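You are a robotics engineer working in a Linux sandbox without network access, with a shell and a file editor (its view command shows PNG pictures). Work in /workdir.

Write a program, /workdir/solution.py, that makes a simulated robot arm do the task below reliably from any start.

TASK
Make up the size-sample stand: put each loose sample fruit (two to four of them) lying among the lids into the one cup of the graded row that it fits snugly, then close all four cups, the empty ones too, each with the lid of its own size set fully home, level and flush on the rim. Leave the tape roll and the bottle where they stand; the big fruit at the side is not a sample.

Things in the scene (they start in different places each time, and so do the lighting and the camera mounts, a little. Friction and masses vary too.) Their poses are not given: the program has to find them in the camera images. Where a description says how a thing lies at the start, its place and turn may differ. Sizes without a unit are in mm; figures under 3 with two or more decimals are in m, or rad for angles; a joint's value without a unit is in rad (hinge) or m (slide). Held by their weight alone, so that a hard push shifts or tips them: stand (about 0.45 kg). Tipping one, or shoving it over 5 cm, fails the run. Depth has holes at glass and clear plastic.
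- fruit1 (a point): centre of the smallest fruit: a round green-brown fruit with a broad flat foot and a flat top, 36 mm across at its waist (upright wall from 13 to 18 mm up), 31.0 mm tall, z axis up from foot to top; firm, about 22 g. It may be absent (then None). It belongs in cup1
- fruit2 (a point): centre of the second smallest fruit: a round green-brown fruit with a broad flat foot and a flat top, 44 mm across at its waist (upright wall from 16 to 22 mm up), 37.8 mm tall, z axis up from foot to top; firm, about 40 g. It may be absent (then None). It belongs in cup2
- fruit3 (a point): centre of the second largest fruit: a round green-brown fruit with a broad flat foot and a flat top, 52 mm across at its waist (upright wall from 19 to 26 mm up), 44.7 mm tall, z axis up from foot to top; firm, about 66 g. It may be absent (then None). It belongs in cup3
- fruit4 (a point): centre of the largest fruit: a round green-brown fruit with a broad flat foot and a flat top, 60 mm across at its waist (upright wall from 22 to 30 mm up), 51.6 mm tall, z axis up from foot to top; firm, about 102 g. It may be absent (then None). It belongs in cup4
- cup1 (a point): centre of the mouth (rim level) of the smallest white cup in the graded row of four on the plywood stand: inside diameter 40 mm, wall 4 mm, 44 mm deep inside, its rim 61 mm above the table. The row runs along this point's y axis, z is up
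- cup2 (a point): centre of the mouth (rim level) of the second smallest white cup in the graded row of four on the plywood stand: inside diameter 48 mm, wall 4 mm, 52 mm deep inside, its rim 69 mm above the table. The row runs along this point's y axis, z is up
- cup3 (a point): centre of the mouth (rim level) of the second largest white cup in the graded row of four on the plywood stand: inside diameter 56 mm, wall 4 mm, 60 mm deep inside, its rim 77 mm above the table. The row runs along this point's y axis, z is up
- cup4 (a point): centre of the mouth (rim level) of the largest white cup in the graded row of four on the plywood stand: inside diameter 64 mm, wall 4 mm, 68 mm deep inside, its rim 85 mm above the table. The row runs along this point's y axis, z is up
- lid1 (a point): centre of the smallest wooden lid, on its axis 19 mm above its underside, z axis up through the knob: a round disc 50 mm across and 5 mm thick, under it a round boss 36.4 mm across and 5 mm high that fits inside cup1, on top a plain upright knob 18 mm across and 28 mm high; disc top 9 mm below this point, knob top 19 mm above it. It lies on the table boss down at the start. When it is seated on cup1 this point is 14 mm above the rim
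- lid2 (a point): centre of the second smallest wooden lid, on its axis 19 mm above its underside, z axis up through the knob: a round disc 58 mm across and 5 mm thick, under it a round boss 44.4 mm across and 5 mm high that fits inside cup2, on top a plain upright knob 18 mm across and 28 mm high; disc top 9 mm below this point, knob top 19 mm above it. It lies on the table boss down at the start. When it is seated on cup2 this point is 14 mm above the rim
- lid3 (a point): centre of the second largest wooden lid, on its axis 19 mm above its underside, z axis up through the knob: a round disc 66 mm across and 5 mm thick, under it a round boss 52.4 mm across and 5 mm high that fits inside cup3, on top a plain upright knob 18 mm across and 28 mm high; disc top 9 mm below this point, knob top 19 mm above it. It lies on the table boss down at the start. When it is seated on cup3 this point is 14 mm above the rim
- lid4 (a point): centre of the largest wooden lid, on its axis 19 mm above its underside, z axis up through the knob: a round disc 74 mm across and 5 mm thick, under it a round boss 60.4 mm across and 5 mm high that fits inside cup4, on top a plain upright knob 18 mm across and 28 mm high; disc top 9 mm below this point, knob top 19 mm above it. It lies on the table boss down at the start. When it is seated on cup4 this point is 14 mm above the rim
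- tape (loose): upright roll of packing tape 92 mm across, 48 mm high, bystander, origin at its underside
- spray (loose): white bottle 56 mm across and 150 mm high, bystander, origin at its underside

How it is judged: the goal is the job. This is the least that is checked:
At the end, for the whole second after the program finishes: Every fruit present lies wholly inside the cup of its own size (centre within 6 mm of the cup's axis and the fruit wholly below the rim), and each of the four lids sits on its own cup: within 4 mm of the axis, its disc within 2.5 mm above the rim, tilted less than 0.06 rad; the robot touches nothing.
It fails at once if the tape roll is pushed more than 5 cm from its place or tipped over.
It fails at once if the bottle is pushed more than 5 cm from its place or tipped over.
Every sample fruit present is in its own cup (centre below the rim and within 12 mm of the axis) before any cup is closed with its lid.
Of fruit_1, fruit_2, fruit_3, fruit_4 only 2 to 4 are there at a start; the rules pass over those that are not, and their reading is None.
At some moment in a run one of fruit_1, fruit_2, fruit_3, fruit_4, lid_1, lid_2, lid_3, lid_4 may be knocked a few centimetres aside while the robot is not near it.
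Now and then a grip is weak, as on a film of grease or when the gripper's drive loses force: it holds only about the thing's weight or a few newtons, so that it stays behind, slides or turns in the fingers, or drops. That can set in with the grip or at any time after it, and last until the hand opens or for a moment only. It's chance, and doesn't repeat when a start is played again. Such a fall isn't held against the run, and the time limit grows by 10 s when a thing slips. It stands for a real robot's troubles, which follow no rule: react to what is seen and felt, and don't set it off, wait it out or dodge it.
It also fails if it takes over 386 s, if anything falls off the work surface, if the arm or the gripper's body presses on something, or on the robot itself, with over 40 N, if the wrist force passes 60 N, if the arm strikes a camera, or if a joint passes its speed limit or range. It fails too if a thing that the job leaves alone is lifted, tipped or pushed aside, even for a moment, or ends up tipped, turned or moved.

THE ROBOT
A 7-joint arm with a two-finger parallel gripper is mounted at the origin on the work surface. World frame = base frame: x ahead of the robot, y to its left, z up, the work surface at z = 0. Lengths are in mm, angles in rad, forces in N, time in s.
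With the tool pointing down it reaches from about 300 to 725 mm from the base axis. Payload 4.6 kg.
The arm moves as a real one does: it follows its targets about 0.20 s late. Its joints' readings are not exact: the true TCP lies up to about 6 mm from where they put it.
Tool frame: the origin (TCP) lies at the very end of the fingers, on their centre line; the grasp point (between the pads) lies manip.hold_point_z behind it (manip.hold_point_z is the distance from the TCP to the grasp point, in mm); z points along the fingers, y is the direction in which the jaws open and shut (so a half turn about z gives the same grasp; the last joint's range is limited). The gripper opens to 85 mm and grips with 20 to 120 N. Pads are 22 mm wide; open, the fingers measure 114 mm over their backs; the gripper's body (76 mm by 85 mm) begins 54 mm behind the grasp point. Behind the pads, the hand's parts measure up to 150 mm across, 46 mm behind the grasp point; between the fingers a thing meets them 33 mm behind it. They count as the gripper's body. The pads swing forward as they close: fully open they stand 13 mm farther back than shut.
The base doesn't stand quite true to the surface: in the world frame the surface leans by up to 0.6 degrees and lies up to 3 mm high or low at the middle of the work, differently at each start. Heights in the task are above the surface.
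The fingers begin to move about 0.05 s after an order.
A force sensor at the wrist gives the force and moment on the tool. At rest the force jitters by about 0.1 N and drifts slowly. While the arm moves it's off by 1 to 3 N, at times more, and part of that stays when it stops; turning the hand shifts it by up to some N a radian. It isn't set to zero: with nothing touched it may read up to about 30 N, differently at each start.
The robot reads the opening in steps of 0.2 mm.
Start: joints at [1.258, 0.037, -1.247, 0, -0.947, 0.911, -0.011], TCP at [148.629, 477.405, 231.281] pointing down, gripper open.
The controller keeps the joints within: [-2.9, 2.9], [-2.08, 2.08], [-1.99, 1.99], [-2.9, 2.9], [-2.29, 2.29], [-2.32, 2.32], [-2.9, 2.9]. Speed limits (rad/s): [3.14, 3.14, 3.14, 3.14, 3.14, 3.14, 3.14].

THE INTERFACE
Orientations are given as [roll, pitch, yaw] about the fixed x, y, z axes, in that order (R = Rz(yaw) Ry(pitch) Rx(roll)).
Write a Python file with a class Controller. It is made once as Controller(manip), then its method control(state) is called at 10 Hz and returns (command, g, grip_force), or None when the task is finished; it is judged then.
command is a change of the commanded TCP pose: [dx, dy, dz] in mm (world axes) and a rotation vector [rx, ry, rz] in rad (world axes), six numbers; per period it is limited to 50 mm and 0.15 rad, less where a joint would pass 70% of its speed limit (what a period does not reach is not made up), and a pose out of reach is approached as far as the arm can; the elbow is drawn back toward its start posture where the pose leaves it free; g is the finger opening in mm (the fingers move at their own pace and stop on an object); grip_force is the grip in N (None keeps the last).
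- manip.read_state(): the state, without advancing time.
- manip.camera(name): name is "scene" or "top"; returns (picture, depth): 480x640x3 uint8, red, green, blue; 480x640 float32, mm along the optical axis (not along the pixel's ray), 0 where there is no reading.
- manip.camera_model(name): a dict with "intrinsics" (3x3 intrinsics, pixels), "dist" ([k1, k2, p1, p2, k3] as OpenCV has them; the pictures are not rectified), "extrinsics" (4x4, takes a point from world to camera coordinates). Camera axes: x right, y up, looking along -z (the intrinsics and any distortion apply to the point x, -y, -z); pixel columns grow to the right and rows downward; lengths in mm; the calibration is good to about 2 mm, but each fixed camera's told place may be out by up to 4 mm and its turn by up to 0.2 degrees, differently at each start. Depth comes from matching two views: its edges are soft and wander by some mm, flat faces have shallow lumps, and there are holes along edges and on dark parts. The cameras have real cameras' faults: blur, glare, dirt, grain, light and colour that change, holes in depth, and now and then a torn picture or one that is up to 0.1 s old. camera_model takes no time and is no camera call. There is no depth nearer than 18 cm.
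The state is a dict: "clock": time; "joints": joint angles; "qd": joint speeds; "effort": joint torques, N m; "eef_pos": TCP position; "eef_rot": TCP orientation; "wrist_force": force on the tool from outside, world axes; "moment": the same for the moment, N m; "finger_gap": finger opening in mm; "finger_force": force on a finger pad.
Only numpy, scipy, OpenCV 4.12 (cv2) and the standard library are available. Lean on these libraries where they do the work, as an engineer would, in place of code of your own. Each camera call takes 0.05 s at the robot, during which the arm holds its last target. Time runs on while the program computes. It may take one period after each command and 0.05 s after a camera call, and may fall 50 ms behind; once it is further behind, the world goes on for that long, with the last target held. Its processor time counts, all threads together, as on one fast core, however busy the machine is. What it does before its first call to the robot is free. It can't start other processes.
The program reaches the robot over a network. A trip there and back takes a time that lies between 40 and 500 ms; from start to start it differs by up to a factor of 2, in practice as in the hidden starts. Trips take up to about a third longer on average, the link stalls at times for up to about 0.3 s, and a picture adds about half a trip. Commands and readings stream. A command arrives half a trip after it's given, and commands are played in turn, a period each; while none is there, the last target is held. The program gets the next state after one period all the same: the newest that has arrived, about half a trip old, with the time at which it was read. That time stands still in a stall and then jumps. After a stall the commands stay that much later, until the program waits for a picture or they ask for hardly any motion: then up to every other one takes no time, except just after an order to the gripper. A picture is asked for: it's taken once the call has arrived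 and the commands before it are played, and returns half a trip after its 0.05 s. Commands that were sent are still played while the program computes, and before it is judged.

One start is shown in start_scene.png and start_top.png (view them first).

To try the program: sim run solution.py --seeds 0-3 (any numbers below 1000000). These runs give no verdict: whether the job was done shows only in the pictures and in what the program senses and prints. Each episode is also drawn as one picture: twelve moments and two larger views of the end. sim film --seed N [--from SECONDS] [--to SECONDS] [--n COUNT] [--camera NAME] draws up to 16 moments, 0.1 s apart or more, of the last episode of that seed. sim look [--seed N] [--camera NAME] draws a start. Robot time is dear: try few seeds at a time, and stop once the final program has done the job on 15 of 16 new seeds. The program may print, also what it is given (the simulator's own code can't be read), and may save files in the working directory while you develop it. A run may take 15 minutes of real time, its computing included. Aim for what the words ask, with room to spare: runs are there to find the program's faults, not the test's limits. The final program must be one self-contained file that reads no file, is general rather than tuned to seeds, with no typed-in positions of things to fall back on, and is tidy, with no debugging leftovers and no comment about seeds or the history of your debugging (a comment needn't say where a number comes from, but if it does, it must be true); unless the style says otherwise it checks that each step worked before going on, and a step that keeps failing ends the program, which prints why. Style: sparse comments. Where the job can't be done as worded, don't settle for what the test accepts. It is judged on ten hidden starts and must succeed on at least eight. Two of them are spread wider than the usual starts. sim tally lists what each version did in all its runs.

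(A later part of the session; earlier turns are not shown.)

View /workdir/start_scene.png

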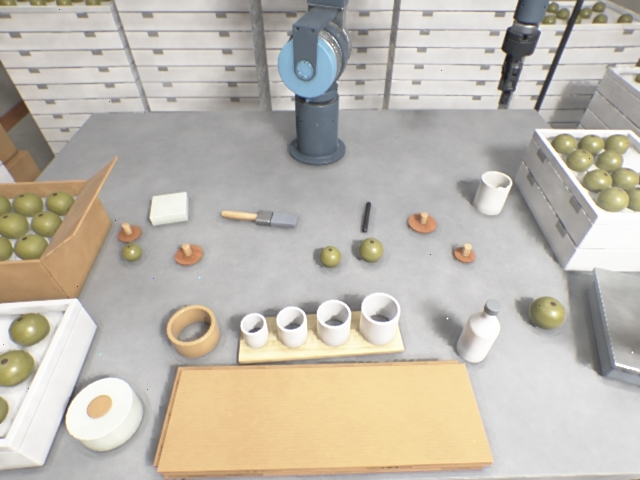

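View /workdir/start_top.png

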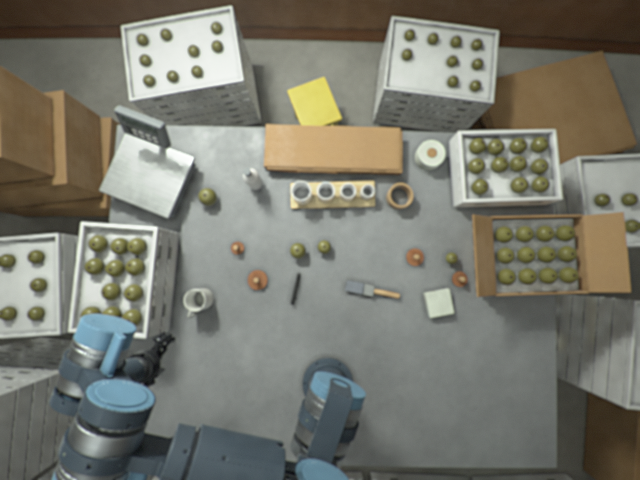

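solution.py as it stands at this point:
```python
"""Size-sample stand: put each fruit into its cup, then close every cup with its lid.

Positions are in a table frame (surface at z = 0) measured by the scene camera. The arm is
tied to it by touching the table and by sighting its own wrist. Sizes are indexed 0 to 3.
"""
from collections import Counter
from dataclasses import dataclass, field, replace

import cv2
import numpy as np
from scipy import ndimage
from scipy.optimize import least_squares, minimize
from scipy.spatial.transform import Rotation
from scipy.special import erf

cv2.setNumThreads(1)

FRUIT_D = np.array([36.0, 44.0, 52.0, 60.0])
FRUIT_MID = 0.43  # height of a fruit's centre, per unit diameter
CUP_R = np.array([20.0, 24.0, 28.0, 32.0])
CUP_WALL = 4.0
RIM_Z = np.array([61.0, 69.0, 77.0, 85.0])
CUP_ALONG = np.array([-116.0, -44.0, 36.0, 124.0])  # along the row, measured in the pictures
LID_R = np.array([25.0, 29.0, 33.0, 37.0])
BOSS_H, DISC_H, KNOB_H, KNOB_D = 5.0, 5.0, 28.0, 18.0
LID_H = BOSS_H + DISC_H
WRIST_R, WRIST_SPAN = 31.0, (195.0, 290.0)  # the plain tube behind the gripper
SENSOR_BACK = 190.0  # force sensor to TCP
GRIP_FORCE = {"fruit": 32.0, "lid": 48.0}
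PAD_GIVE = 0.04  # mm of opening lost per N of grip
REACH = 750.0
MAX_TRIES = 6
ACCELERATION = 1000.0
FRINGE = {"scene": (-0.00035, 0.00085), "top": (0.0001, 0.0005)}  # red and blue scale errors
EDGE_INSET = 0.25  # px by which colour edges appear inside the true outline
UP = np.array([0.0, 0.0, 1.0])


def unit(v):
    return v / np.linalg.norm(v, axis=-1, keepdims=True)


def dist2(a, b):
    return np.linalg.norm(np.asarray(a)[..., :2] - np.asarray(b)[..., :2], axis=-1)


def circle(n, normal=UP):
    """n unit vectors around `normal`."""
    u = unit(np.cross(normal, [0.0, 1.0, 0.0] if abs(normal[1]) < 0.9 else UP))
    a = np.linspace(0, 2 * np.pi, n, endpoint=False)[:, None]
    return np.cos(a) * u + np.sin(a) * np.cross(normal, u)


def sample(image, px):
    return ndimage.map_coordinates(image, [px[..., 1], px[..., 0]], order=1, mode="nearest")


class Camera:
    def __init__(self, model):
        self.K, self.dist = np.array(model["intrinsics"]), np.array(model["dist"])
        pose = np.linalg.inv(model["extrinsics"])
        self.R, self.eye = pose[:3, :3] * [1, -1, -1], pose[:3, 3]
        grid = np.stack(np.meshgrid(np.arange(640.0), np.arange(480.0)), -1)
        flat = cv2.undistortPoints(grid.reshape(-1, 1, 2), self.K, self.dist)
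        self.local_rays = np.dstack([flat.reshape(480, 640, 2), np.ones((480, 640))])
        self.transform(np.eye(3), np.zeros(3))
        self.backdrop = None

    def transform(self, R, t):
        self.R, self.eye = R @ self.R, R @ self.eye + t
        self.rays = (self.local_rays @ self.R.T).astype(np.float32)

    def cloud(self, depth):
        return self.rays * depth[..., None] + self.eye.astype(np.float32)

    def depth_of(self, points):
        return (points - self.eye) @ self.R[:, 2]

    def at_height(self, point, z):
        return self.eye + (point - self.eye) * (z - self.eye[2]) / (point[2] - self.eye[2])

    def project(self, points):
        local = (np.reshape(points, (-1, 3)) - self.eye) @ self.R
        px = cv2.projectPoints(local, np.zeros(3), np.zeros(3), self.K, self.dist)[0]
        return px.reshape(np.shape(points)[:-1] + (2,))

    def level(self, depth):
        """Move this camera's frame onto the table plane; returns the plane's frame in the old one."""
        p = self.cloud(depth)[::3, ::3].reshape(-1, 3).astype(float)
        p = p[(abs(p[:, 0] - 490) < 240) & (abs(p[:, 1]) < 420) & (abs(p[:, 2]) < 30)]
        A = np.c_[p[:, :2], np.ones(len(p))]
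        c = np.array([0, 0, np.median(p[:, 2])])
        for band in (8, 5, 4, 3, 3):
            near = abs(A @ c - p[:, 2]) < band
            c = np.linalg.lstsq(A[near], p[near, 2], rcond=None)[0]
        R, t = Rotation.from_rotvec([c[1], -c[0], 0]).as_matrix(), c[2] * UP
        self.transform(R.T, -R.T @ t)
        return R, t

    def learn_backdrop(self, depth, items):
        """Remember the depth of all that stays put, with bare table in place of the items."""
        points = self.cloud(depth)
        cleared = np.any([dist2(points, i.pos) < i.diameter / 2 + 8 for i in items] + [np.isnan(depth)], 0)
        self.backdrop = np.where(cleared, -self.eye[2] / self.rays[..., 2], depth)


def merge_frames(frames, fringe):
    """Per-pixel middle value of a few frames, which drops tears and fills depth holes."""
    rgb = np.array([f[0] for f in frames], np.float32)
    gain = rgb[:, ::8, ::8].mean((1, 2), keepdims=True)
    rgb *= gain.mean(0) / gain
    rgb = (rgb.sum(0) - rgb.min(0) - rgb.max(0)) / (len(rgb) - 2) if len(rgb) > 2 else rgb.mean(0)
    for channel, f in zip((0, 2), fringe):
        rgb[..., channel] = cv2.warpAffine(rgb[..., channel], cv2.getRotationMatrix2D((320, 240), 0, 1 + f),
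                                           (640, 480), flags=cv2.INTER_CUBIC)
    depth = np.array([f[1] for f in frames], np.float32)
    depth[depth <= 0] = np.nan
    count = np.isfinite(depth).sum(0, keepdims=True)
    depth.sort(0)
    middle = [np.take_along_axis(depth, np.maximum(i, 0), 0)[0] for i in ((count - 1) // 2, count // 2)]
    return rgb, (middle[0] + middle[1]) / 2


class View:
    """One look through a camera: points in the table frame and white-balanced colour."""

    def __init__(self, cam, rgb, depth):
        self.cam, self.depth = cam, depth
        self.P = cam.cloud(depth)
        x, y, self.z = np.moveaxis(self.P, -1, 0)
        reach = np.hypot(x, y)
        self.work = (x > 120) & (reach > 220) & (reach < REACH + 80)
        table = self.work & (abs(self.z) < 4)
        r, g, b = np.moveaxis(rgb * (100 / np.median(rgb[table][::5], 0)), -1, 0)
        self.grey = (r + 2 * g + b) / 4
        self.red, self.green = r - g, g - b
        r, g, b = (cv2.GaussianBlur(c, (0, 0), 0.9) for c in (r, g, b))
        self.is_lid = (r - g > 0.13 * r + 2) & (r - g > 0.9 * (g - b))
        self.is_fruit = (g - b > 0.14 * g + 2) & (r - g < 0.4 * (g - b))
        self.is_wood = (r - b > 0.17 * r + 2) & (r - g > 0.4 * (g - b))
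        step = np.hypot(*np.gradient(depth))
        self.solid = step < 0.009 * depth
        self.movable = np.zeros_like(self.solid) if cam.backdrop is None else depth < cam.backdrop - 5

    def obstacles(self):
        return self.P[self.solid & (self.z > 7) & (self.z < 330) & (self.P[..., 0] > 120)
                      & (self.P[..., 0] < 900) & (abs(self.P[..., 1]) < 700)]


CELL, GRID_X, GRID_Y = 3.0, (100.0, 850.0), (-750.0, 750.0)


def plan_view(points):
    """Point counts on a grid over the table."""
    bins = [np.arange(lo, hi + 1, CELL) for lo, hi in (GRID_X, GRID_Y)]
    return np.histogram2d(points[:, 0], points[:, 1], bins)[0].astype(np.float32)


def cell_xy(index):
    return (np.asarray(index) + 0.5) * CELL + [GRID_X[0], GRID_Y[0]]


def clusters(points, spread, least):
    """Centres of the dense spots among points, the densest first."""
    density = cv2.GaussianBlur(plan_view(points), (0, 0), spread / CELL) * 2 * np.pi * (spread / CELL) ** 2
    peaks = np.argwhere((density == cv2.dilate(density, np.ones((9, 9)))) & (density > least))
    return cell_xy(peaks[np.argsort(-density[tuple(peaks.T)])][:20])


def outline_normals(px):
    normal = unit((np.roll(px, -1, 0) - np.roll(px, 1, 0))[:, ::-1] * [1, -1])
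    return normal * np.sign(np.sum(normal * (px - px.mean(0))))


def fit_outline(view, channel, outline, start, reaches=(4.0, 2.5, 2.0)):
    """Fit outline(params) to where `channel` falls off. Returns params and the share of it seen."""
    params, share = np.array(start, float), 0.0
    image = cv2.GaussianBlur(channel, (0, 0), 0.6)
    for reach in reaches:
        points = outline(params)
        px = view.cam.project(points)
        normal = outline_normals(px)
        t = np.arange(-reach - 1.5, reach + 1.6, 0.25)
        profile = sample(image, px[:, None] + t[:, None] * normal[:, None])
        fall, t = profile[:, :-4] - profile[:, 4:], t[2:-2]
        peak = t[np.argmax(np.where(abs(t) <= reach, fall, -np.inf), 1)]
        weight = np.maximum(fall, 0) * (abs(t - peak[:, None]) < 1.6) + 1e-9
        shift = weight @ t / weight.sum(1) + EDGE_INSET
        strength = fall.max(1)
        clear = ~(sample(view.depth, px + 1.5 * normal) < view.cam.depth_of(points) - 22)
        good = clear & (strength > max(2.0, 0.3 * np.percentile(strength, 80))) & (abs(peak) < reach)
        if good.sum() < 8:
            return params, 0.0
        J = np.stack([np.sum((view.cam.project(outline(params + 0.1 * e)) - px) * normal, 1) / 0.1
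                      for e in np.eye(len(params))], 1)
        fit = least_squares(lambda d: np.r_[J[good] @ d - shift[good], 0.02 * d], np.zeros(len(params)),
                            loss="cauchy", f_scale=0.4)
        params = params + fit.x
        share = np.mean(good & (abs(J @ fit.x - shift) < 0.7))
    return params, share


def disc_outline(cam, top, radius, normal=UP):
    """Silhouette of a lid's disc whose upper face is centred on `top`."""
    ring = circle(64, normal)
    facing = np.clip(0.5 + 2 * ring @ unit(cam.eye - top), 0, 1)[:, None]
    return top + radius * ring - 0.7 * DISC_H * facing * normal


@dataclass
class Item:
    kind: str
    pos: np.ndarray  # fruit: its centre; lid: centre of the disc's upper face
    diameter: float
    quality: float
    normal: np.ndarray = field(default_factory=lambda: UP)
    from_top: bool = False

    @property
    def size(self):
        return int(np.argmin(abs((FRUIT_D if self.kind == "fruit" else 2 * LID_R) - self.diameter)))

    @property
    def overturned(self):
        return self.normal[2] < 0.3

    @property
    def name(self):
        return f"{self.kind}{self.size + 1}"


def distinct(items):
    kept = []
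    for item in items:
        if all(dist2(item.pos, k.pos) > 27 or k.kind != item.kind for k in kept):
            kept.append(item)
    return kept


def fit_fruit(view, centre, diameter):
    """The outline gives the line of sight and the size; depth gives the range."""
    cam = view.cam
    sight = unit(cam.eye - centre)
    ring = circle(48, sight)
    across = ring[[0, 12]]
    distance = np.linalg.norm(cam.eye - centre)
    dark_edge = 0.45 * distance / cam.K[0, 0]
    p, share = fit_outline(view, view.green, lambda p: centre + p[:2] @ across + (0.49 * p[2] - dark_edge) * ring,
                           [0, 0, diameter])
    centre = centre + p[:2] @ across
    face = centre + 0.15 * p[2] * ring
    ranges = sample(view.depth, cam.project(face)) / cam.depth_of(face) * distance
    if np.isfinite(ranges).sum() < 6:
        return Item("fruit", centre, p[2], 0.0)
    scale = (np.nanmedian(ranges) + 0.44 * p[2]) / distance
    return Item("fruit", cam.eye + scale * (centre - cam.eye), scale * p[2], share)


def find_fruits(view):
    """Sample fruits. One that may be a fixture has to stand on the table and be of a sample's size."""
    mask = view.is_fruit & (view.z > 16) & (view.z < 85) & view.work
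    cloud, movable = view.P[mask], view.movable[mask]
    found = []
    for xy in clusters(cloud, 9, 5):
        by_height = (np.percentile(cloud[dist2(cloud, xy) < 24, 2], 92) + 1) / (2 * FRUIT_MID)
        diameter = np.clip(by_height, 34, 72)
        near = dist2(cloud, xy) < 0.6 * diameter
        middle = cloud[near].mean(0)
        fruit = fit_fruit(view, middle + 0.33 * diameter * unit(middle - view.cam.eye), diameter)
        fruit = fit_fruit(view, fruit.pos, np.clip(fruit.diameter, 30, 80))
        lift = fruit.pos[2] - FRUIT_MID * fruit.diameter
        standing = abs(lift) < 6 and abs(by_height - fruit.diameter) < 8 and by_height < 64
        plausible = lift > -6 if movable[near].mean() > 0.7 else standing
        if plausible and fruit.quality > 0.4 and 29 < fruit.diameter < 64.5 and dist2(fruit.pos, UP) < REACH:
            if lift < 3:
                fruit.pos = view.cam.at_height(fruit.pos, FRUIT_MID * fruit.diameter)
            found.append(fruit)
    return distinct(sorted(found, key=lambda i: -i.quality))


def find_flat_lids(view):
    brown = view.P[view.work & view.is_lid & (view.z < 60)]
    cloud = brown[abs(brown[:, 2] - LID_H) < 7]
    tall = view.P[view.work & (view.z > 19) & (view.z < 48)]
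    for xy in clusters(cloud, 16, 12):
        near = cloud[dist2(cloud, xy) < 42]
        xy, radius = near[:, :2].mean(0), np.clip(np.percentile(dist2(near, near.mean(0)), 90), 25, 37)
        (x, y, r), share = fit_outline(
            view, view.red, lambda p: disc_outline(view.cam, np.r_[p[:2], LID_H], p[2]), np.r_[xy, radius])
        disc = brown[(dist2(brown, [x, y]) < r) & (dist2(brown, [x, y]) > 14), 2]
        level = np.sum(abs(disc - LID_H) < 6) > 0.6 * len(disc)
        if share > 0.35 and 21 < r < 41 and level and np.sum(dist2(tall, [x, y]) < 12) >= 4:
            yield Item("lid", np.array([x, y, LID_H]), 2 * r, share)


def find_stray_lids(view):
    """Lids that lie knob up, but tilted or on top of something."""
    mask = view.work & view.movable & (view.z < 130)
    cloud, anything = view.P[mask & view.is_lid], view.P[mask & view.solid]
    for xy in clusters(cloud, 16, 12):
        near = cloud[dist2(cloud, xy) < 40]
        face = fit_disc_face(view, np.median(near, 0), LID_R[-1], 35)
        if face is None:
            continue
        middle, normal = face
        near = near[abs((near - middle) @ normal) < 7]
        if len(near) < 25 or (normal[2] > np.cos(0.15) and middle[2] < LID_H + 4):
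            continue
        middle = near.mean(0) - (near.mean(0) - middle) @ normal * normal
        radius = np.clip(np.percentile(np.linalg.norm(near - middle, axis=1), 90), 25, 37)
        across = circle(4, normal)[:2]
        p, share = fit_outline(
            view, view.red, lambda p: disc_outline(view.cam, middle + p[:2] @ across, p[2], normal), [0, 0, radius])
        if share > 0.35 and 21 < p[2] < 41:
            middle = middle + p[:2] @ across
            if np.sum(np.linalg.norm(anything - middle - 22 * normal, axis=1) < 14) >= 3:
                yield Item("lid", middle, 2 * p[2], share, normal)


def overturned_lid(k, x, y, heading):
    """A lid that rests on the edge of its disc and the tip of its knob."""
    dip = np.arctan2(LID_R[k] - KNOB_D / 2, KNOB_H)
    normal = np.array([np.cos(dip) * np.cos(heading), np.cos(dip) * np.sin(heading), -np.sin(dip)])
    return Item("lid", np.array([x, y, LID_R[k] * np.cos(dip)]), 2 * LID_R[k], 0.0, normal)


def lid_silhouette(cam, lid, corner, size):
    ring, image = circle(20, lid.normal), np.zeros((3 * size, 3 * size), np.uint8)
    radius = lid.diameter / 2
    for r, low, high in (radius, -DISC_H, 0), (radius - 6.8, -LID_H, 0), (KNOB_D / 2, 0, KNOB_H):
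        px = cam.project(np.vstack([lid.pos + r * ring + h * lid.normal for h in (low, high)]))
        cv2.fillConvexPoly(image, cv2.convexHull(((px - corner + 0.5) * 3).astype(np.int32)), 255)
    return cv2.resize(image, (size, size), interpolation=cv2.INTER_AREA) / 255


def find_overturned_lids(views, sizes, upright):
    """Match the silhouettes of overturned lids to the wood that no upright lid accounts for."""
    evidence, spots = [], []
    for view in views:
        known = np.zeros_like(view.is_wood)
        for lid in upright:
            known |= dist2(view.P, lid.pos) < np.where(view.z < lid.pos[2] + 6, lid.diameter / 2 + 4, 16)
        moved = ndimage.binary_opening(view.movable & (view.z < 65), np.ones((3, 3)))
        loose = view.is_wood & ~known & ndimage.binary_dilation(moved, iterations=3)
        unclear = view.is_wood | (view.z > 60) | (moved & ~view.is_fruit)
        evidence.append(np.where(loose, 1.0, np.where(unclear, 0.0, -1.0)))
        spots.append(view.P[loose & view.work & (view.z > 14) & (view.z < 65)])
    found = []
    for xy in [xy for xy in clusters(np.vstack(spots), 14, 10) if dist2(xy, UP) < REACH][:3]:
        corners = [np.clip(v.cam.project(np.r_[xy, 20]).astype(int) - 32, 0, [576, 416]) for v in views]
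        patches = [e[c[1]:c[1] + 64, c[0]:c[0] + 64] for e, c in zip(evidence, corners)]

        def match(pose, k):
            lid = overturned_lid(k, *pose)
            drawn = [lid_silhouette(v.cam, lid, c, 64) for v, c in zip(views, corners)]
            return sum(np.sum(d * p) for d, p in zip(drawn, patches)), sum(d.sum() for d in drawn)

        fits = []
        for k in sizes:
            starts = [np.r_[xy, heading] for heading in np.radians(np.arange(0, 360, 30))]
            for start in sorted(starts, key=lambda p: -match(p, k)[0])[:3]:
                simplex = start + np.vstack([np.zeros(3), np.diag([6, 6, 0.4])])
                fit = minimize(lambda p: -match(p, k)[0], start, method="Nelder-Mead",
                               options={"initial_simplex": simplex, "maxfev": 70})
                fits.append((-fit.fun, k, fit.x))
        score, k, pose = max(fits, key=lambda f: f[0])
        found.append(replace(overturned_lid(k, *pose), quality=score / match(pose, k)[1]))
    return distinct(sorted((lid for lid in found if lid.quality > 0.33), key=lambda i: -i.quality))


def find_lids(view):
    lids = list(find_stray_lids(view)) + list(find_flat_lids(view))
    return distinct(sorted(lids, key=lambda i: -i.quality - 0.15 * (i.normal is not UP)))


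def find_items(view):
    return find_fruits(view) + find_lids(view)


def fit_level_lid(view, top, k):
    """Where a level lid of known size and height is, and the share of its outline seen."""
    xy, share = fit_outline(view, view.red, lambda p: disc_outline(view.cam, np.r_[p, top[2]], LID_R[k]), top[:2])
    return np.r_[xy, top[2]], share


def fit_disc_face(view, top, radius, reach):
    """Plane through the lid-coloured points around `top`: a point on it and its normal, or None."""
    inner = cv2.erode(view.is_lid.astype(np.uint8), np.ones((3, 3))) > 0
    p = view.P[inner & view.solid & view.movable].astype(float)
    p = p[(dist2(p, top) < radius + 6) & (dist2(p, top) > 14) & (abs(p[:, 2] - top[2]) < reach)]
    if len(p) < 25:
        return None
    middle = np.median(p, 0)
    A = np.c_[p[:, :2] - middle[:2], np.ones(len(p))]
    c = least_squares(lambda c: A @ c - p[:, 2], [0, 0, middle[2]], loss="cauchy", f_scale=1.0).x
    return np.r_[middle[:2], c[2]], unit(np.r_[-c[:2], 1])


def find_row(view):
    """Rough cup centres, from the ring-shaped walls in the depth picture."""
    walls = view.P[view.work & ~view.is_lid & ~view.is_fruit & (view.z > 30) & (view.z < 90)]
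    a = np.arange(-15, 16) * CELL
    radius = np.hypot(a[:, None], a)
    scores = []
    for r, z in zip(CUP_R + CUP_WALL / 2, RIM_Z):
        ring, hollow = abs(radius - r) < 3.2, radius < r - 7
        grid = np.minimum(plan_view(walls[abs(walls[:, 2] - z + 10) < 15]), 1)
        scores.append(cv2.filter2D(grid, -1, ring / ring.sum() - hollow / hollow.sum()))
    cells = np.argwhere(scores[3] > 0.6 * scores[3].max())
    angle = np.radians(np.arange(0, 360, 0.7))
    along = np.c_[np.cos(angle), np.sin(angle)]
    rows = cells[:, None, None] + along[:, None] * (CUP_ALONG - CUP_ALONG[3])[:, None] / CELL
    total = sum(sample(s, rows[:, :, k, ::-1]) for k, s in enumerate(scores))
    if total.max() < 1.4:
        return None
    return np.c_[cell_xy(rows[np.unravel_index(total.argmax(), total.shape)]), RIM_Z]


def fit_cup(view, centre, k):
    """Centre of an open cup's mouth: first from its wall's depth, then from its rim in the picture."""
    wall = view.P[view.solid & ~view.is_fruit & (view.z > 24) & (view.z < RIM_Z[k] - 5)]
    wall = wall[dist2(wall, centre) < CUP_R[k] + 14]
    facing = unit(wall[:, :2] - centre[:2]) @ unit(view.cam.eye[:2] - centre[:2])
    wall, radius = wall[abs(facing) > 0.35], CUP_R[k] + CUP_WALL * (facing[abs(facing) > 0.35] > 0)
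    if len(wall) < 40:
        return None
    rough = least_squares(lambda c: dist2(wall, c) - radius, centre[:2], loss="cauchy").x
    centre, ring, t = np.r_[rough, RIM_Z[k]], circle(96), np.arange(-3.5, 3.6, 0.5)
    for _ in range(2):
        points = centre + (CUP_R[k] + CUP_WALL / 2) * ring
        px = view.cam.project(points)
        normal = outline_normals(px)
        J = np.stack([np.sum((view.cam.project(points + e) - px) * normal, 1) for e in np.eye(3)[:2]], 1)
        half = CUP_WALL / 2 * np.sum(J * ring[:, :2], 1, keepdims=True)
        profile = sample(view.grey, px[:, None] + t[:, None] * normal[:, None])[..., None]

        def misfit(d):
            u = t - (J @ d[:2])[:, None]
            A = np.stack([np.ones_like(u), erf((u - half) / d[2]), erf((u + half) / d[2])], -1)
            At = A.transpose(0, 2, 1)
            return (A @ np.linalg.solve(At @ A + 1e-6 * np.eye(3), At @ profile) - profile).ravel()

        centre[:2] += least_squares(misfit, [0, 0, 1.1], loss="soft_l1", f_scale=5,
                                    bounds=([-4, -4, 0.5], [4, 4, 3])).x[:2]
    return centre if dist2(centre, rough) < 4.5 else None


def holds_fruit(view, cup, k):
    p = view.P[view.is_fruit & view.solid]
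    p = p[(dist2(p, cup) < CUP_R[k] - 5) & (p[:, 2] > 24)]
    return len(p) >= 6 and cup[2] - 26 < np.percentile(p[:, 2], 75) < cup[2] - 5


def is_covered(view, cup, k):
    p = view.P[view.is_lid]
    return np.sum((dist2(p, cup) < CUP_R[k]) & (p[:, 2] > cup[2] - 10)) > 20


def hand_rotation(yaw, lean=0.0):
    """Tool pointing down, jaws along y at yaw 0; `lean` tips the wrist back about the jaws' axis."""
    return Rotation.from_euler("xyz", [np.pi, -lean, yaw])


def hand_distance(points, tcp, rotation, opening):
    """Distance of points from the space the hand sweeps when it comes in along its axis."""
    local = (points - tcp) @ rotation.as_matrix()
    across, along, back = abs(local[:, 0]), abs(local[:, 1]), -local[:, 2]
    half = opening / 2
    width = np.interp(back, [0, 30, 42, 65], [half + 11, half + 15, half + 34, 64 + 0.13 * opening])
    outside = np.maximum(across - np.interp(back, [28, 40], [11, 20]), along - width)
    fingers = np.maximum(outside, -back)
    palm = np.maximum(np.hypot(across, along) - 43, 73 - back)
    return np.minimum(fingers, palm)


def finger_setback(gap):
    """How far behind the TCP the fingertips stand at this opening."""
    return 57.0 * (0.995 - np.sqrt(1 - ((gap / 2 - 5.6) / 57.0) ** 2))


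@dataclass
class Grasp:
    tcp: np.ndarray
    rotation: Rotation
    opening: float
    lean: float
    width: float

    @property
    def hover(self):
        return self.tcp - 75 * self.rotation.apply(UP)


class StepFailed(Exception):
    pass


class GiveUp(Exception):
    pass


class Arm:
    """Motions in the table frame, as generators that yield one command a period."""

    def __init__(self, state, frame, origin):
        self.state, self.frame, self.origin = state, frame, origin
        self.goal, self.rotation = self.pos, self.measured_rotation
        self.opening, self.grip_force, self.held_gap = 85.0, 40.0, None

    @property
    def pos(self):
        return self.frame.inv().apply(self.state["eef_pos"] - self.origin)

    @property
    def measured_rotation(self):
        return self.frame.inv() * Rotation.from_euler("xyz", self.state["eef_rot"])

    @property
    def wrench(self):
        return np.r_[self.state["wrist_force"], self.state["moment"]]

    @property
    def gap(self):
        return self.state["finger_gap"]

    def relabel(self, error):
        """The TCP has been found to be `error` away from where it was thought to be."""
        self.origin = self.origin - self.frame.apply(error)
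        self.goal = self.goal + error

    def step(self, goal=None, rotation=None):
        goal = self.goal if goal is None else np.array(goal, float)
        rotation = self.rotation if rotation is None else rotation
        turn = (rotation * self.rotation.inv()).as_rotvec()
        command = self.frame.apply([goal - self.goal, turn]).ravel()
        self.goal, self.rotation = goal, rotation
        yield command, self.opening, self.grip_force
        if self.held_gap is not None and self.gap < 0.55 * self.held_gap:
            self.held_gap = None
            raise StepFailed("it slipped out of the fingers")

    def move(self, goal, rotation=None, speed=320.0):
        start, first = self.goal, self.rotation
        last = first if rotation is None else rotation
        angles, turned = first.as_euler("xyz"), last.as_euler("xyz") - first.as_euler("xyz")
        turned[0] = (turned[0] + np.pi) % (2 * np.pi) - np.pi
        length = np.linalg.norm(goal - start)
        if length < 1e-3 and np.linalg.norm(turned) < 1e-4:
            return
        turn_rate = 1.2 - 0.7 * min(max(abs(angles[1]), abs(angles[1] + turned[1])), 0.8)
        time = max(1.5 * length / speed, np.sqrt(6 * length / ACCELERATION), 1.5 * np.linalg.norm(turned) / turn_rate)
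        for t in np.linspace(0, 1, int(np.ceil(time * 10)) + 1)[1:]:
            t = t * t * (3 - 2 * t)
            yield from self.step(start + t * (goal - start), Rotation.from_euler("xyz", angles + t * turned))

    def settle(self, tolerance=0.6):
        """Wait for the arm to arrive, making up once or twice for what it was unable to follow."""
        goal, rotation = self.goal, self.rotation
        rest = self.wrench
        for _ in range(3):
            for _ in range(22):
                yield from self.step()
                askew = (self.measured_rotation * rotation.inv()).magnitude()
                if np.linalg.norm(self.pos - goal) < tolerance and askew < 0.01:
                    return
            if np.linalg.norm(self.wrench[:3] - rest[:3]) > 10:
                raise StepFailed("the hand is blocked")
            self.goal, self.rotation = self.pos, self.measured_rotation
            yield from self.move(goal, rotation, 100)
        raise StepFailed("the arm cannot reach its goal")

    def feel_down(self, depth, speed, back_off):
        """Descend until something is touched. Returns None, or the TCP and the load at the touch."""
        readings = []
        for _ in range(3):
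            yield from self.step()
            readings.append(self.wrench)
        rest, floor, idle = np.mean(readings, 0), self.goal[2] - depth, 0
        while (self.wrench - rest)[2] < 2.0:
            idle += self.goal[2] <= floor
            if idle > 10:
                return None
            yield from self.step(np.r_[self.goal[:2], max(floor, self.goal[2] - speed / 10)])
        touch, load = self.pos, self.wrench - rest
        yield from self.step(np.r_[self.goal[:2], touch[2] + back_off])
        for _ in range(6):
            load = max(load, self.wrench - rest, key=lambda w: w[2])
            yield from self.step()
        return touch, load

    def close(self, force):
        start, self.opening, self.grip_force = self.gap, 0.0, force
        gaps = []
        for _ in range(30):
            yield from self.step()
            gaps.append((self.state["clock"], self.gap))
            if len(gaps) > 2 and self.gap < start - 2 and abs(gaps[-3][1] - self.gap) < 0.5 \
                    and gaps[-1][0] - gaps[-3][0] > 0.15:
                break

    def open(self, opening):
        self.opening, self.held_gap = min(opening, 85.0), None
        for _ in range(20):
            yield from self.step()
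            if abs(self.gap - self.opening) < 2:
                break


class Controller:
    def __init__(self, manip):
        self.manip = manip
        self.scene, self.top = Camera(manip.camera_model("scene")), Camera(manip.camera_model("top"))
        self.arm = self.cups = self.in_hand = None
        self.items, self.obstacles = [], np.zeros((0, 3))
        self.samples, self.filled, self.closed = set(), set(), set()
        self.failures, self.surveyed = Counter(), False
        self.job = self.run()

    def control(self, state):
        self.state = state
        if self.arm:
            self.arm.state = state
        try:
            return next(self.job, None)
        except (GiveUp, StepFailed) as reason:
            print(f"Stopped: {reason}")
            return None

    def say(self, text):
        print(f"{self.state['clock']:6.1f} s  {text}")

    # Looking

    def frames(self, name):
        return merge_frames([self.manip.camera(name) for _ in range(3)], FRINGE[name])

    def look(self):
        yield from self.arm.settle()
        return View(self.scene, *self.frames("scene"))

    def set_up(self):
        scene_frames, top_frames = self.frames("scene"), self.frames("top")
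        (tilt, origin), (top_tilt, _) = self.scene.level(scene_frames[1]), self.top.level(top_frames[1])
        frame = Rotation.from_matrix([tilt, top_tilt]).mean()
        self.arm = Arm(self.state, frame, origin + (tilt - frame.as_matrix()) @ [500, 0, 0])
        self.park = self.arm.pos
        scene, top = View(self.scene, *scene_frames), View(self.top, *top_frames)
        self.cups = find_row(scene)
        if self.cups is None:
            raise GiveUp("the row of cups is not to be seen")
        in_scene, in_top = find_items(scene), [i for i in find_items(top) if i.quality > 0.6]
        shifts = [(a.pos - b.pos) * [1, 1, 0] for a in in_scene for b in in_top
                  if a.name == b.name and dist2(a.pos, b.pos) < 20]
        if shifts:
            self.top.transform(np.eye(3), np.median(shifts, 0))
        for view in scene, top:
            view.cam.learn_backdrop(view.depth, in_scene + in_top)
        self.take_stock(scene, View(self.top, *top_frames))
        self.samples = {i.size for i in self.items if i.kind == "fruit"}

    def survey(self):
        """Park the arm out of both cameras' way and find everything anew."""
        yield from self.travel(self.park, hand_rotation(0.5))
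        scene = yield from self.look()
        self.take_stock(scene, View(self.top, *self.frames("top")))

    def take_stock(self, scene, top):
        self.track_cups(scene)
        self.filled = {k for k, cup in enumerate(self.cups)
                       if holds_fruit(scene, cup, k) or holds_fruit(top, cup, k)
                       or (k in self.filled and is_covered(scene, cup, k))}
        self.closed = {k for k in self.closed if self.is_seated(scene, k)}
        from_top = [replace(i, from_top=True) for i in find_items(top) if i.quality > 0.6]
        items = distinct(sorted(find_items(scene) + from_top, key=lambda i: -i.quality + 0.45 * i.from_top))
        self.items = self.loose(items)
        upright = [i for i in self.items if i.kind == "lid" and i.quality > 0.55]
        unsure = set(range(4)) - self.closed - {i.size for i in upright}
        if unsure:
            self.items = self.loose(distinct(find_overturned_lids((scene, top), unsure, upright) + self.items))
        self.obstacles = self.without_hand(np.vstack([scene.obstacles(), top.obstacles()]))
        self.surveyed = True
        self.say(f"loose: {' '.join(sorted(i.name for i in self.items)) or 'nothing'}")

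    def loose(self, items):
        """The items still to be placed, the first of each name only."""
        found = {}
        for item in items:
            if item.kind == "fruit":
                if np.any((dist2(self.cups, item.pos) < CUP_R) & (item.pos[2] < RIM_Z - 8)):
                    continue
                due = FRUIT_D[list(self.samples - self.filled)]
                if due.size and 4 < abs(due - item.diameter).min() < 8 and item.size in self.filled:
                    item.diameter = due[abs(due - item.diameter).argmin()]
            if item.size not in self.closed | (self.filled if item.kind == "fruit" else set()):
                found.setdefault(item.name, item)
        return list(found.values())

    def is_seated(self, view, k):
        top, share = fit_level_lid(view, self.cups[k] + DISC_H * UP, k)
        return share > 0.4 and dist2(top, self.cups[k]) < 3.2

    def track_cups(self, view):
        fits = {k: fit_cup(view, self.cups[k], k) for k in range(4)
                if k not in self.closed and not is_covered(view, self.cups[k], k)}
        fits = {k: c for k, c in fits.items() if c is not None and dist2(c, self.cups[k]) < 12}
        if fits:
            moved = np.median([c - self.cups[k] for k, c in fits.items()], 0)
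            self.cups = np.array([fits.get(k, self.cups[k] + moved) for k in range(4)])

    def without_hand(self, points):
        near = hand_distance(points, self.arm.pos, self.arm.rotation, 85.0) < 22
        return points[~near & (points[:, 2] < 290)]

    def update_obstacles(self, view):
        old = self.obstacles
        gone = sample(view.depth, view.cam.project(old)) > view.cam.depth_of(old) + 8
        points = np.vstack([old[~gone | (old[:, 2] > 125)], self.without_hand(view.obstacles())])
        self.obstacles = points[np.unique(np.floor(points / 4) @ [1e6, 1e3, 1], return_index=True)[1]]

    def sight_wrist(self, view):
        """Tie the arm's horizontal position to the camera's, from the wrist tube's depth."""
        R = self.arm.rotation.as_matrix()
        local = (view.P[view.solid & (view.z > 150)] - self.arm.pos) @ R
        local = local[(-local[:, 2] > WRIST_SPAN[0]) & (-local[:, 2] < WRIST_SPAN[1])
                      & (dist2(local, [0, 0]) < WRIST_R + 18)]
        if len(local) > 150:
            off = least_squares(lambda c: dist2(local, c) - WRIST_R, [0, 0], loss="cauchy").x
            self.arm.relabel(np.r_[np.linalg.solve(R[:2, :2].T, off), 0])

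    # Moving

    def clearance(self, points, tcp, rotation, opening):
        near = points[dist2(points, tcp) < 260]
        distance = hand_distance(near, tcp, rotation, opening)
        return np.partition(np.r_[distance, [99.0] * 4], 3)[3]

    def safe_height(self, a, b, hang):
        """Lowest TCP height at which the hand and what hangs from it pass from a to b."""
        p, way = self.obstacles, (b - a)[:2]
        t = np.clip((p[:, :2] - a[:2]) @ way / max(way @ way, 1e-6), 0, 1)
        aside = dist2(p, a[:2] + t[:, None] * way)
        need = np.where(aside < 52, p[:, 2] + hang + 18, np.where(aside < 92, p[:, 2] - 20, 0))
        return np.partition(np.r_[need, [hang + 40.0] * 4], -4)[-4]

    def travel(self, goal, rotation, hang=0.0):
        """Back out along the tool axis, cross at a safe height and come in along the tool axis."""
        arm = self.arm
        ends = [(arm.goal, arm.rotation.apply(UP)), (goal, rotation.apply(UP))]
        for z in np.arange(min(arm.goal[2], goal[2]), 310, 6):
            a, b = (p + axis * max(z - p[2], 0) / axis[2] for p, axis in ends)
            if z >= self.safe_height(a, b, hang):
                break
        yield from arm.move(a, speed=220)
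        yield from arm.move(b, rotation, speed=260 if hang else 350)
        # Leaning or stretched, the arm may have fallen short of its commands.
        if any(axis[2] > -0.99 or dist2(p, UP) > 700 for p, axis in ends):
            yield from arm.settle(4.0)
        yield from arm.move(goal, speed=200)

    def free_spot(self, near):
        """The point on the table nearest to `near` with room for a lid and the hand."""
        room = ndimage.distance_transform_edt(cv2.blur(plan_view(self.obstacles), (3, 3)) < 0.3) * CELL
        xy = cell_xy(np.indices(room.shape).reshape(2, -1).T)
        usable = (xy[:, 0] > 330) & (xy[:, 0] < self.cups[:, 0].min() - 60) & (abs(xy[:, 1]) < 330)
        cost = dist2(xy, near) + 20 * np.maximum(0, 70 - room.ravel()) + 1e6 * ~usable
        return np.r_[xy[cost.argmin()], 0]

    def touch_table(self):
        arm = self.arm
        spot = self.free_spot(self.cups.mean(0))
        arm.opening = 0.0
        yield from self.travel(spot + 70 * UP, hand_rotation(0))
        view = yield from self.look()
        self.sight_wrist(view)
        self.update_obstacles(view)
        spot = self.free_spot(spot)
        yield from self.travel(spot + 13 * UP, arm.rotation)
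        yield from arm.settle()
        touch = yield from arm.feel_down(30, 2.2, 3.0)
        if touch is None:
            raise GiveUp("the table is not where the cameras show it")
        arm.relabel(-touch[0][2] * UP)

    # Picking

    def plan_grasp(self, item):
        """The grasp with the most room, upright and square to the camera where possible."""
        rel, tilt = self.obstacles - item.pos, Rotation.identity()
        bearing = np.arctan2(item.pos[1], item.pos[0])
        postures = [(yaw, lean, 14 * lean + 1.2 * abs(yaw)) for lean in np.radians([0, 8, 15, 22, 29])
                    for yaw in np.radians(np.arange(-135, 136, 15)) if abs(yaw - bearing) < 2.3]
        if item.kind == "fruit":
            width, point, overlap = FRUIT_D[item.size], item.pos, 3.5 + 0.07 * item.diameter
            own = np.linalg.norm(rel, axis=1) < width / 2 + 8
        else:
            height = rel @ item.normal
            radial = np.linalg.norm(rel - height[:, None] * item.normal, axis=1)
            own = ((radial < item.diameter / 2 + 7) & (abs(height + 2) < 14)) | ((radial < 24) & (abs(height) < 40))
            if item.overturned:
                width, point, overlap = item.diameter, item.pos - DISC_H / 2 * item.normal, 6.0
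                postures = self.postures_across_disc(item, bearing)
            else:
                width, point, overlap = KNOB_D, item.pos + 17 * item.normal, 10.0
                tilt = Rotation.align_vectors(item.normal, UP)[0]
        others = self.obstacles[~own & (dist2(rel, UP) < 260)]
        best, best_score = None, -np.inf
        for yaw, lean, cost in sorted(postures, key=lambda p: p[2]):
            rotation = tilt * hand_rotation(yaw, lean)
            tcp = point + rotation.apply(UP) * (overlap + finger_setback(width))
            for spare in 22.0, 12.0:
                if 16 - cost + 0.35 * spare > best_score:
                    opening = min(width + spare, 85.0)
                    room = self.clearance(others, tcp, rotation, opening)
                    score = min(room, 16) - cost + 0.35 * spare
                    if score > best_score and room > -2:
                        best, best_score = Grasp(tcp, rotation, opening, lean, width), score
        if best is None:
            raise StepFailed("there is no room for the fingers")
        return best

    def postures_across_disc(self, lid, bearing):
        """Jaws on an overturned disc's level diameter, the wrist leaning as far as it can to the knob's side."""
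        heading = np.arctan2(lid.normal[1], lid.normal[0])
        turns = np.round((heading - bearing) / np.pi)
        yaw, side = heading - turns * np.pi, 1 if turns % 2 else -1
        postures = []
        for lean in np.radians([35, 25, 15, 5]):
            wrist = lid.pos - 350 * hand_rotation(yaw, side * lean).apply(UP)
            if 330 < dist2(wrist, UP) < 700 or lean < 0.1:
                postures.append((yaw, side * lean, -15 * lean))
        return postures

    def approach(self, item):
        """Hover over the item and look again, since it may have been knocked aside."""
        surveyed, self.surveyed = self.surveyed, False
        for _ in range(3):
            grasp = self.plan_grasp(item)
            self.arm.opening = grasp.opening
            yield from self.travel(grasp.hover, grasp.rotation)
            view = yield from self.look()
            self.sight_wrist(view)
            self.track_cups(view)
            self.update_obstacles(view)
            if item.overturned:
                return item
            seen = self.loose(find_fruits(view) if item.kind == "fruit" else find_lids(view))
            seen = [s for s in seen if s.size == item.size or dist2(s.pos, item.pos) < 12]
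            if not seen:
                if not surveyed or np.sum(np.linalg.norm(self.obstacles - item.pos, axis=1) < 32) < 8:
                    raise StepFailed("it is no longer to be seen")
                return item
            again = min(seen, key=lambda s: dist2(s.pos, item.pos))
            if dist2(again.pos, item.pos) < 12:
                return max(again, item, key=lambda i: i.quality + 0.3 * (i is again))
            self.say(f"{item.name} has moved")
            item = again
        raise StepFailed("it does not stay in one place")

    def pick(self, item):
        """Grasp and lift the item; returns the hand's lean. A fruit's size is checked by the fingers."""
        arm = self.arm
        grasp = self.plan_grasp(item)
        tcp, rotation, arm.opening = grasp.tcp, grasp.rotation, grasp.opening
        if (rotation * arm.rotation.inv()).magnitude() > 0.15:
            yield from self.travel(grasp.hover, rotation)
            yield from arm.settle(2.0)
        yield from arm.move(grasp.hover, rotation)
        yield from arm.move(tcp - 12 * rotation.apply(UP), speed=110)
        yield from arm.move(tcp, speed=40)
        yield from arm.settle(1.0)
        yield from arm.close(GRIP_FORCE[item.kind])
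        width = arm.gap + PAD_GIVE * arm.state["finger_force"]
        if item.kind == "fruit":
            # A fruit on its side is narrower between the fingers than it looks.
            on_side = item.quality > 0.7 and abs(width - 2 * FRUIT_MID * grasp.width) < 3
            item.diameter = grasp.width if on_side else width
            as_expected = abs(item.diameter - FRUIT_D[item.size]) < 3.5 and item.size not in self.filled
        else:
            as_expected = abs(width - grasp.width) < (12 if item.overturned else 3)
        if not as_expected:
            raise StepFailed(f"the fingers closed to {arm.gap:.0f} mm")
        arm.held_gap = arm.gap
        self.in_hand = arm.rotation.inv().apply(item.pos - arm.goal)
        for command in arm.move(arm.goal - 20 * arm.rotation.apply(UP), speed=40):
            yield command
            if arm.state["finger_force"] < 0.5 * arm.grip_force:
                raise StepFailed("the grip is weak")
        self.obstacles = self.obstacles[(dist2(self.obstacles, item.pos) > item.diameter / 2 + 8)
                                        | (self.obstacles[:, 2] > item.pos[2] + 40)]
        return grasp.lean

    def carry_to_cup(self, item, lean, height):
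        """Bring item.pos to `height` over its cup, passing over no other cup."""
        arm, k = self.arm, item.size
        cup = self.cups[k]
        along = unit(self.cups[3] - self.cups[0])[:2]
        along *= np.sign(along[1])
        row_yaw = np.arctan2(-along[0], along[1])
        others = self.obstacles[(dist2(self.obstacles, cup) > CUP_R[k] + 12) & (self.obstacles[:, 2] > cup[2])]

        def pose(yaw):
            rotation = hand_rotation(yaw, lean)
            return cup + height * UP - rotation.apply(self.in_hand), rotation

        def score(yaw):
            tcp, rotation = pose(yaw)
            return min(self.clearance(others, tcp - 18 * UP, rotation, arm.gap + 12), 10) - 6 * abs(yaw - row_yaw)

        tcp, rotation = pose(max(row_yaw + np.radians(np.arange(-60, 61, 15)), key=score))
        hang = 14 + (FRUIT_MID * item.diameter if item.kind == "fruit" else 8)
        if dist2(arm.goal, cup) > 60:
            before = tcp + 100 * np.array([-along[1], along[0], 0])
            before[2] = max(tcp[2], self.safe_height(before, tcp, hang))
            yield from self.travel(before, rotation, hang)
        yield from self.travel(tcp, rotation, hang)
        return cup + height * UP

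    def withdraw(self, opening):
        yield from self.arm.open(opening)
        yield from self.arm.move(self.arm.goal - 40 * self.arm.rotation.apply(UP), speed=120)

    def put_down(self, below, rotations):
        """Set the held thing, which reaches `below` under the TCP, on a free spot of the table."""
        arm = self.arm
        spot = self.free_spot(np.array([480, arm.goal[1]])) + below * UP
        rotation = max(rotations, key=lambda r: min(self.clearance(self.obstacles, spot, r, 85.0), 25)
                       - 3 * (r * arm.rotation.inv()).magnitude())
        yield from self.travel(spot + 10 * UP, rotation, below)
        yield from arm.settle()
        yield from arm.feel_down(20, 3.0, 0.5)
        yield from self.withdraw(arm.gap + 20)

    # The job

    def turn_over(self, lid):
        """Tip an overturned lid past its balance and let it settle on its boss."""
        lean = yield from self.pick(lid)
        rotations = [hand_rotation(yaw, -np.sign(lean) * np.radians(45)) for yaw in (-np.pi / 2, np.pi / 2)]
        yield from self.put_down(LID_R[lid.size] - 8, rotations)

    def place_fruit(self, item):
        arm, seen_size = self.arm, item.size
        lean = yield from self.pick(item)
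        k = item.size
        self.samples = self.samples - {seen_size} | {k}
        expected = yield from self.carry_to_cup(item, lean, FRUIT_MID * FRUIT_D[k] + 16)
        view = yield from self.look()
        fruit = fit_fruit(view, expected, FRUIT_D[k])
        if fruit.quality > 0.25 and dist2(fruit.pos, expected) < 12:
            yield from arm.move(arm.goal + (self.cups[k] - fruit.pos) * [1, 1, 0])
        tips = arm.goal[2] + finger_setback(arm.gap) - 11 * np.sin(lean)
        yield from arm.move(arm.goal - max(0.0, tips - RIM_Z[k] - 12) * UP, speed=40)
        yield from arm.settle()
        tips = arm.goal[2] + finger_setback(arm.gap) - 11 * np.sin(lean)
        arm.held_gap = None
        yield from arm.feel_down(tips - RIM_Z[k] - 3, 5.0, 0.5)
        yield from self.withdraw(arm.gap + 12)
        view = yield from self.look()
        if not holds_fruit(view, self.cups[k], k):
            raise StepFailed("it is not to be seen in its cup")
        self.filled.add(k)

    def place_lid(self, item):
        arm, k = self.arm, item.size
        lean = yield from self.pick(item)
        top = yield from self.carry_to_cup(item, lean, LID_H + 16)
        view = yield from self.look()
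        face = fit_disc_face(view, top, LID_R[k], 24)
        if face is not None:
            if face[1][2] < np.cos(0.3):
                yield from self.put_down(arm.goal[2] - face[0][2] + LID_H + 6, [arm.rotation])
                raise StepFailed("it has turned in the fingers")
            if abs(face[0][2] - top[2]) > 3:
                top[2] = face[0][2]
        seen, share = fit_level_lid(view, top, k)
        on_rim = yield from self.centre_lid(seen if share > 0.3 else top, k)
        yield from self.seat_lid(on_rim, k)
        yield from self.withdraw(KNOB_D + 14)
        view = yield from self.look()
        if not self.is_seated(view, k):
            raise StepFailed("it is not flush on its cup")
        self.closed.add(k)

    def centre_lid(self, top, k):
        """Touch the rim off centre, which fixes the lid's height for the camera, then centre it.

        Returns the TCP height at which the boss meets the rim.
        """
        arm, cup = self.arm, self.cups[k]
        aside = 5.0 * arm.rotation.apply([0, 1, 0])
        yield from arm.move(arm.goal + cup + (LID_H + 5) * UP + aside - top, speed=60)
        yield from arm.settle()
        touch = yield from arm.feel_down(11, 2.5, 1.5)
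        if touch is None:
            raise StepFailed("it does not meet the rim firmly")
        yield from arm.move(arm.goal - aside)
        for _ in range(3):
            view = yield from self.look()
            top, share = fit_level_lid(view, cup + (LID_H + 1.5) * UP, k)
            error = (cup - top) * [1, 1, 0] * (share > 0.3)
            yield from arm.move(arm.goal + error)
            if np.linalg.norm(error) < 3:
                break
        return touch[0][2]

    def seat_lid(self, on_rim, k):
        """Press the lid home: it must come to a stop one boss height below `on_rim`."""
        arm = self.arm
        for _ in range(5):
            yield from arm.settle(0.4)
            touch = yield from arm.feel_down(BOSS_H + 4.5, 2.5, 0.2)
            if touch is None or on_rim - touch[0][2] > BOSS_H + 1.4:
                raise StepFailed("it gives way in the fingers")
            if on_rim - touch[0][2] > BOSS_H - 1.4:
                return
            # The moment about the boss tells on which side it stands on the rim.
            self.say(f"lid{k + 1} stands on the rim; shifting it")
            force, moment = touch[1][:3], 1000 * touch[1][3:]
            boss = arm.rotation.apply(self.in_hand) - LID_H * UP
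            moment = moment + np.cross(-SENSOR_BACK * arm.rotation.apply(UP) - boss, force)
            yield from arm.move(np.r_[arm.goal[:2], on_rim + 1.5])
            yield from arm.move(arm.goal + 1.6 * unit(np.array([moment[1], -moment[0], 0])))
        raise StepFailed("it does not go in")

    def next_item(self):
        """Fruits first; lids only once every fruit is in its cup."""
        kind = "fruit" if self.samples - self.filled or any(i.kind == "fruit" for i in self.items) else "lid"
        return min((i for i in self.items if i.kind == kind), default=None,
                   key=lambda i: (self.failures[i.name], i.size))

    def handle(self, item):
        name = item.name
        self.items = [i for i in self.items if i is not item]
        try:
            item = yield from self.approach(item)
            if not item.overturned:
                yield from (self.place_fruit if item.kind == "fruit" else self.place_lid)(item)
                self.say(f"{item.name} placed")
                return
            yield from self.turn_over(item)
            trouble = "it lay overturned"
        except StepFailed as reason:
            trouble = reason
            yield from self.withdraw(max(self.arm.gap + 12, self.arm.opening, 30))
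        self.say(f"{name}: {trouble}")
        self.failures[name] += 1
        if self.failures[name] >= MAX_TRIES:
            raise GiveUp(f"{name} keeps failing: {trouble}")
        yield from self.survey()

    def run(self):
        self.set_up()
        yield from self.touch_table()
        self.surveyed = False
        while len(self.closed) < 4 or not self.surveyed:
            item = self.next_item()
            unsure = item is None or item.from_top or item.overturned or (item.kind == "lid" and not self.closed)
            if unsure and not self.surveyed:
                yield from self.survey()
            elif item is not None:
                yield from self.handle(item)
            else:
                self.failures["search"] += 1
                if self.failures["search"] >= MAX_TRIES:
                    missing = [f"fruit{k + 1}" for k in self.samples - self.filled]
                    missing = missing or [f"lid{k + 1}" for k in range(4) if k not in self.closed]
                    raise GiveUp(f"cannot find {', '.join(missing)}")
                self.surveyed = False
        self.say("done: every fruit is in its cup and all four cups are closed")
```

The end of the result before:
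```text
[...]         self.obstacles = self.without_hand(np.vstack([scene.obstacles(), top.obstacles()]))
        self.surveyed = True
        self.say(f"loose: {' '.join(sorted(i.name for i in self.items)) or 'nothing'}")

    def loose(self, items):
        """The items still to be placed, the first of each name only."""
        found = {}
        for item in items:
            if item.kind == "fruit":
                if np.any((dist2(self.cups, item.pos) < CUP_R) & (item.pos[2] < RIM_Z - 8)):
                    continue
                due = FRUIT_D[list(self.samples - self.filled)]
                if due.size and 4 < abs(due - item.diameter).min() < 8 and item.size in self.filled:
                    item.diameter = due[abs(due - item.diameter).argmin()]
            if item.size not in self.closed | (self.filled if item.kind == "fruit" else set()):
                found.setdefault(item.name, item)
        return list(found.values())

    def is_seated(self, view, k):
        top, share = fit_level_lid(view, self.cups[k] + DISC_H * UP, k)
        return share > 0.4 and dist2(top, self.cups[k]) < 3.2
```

```bash
cd /workdir; python3 - <<'E'
exec(open('ed.py').read())
R("dist2(rel, UP)","dist2(self.obstacles, item.pos)")
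for v in ("fruit.pos","xy","p","wrist"): R(f"dist2({v}, UP)",f"dist2({v}, BASE)")
R('\nCELL, GRID_X, GRID_Y = 3.0, (100.0, 850.0), (-750.0, 750.0)\n\n','')
R("UP = np.array([0.0, 0.0, 1.0])\n","CELL, GRID_X, GRID_Y = 3.0, (100.0, 850.0), (-750.0, 750.0)\nBASE, UP = np.zeros(3), np.array([0.0, 0.0, 1.0])\n")
R(" if len(rgb) > 2 else rgb.mean(0)","")
R("middle value of a few frames","middle value of three frames")
R("rgb = (rgb.sum(0) - rgb.min(0) - rgb.max(0)) / (len(rgb) - 2)","rgb = rgb.sum(0) - rgb.min(0) - rgb.max(0)")
R("def fit_outline(view, channel, outline, start, reaches=(4.0, 2.5, 2.0)):","def fit_outline(view, channel, outline, start):")
R("for reach in reaches:","for reach in 4.0, 2.5, 2.0:")
R('''"""Sample fruits. One that may be a fixture has to stand on the table and be of a sample's size."""''','''"""Sample fruits. Their size and height tell them from the big fruit and from those in crates."""''')
R("making up once or twice for","making up for")
R("def dist2(a, b):\n",'def dist2(a, b):\n    """Distance in plan."""\n')
save()
E
rm d/r*; awk 'length>120' solution.py; time sim run solution.py --seeds 100-103
```

```text
seed 100: ran (307.21 s, 4.17 s of it while the program computed)
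  peaks (forces smoothed over 0.04 s; joint_speed as a share of its limit): {'wrist_N': 24.56, 'joint_speed': 0.36}
  printed:
       0.0 s  loose: fruit2 fruit3 fruit4 lid1 lid2 lid3 lid4
      32.3 s  fruit2: the grip is weak
      35.7 s  loose: fruit2 fruit3 fruit4 lid1 lid2 lid3 lid4
      68.8 s  fruit3 placed
      79.3 s  fruit4: the grip is weak
      83.1 s  loose: fruit2 fruit4 lid1 lid2 lid3 lid4
      96.9 s  fruit2: the grip is weak
     100.3 s  loose: fruit2 fruit4 lid1 lid2 lid3 lid4
     128.3 s  fruit4 placed
     153.8 s  fruit2 placed
     159.6 s  loose: lid1 lid2 lid3 lid4
     194.0 s  lid1 placed
     219.0 s  lid2 stands on the rim; shifting it
     226.5 s  lid2 placed
     253.9 s  lid3 stands on the rim; shifting it
     261.2 s  lid3 placed
     289.3 s  lid4 stands on the rim; shifting it
     296.6 s  lid4 placed
     302.0 s  loose: nothing
     302.0 s  done: every fruit is in its cup and all four cups are closed
seed 101: ran (204.87 s, 2.51 s of it while the program computed)
  peaks (forces smoothed over 0.04 s; joint_speed as a share of its limit): {'wrist_N': 25.74, 'joint_speed': 0.3}
  printed:
       0.0 s  loose: fruit2 fruit4 lid1 lid2 lid3 lid4
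      40.9 s  fruit2 placed
      46.2 s  fruit4 has moved
      67.5 s  fruit4 placed
      72.8 s  loose: lid1 lid2 lid3 lid4
     105.1 s  lid1 placed
     137.7 s  lid2 placed
     166.4 s  lid3 placed
     194.6 s  lid4 placed
     200.1 s  loose: nothing
     200.1 s  done: every fruit is in its cup and all four cups are closed
seed 102: ran (201.31 s, 2.84 s of it while the program computed)
  peaks (forces smoothed over 0.04 s; joint_speed as a share of its limit): {'wrist_N': 21.79, 'joint_speed': 0.27}
  printed:
       0.0 s  loose: fruit2 fruit3 lid1 lid2 lid3 lid4
      42.7 s  fruit2 placed
      64.8 s  fruit3 placed
      70.2 s  loose: lid1 lid2 lid3 lid4
     102.4 s  lid1 placed
     131.7 s  lid2 placed
     161.3 s  lid3 placed
     191.1 s  lid4 placed
     196.3 s  loose: nothing
     196.3 s  done: every fruit is in its cup and all four cups are closed
seed 103: ran (234.96 s, 2.89 s of it while the program computed)
  peaks (forces smoothed over 0.04 s; joint_speed as a share of its limit): {'wrist_N': 24.73, 'joint_speed': 0.39}
  printed:
       0.0 s  loose: fruit1 fruit2 fruit3 fruit4 lid1 lid2 lid3 lid4
      44.0 s  fruit1 placed
      66.0 s  fruit2 placed
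      85.7 s  fruit3 placed
     106.4 s  fruit4 placed
     111.2 s  loose: lid1 lid2 lid3 lid4
     142.1 s  lid1 placed
     169.2 s  lid2 placed
     197.4 s  lid3 placed
     225.9 s  lid4 placed
     230.6 s  loose: nothing
     230.6 s  done: every fruit is in its cup and all four cups are closed
seed 100 drawn, picture: /workdir/pics/film_38_100.png
seed 101 drawn, picture: /workdir/pics/film_38_101.png
seed 102 drawn, picture: /workdir/pics/film_38_102.png
seed 103 drawn, picture: /workdir/pics/film_38_103.png
4 run

real	8m56.197s
user	0m0.027s
sys	0m0.008s
```

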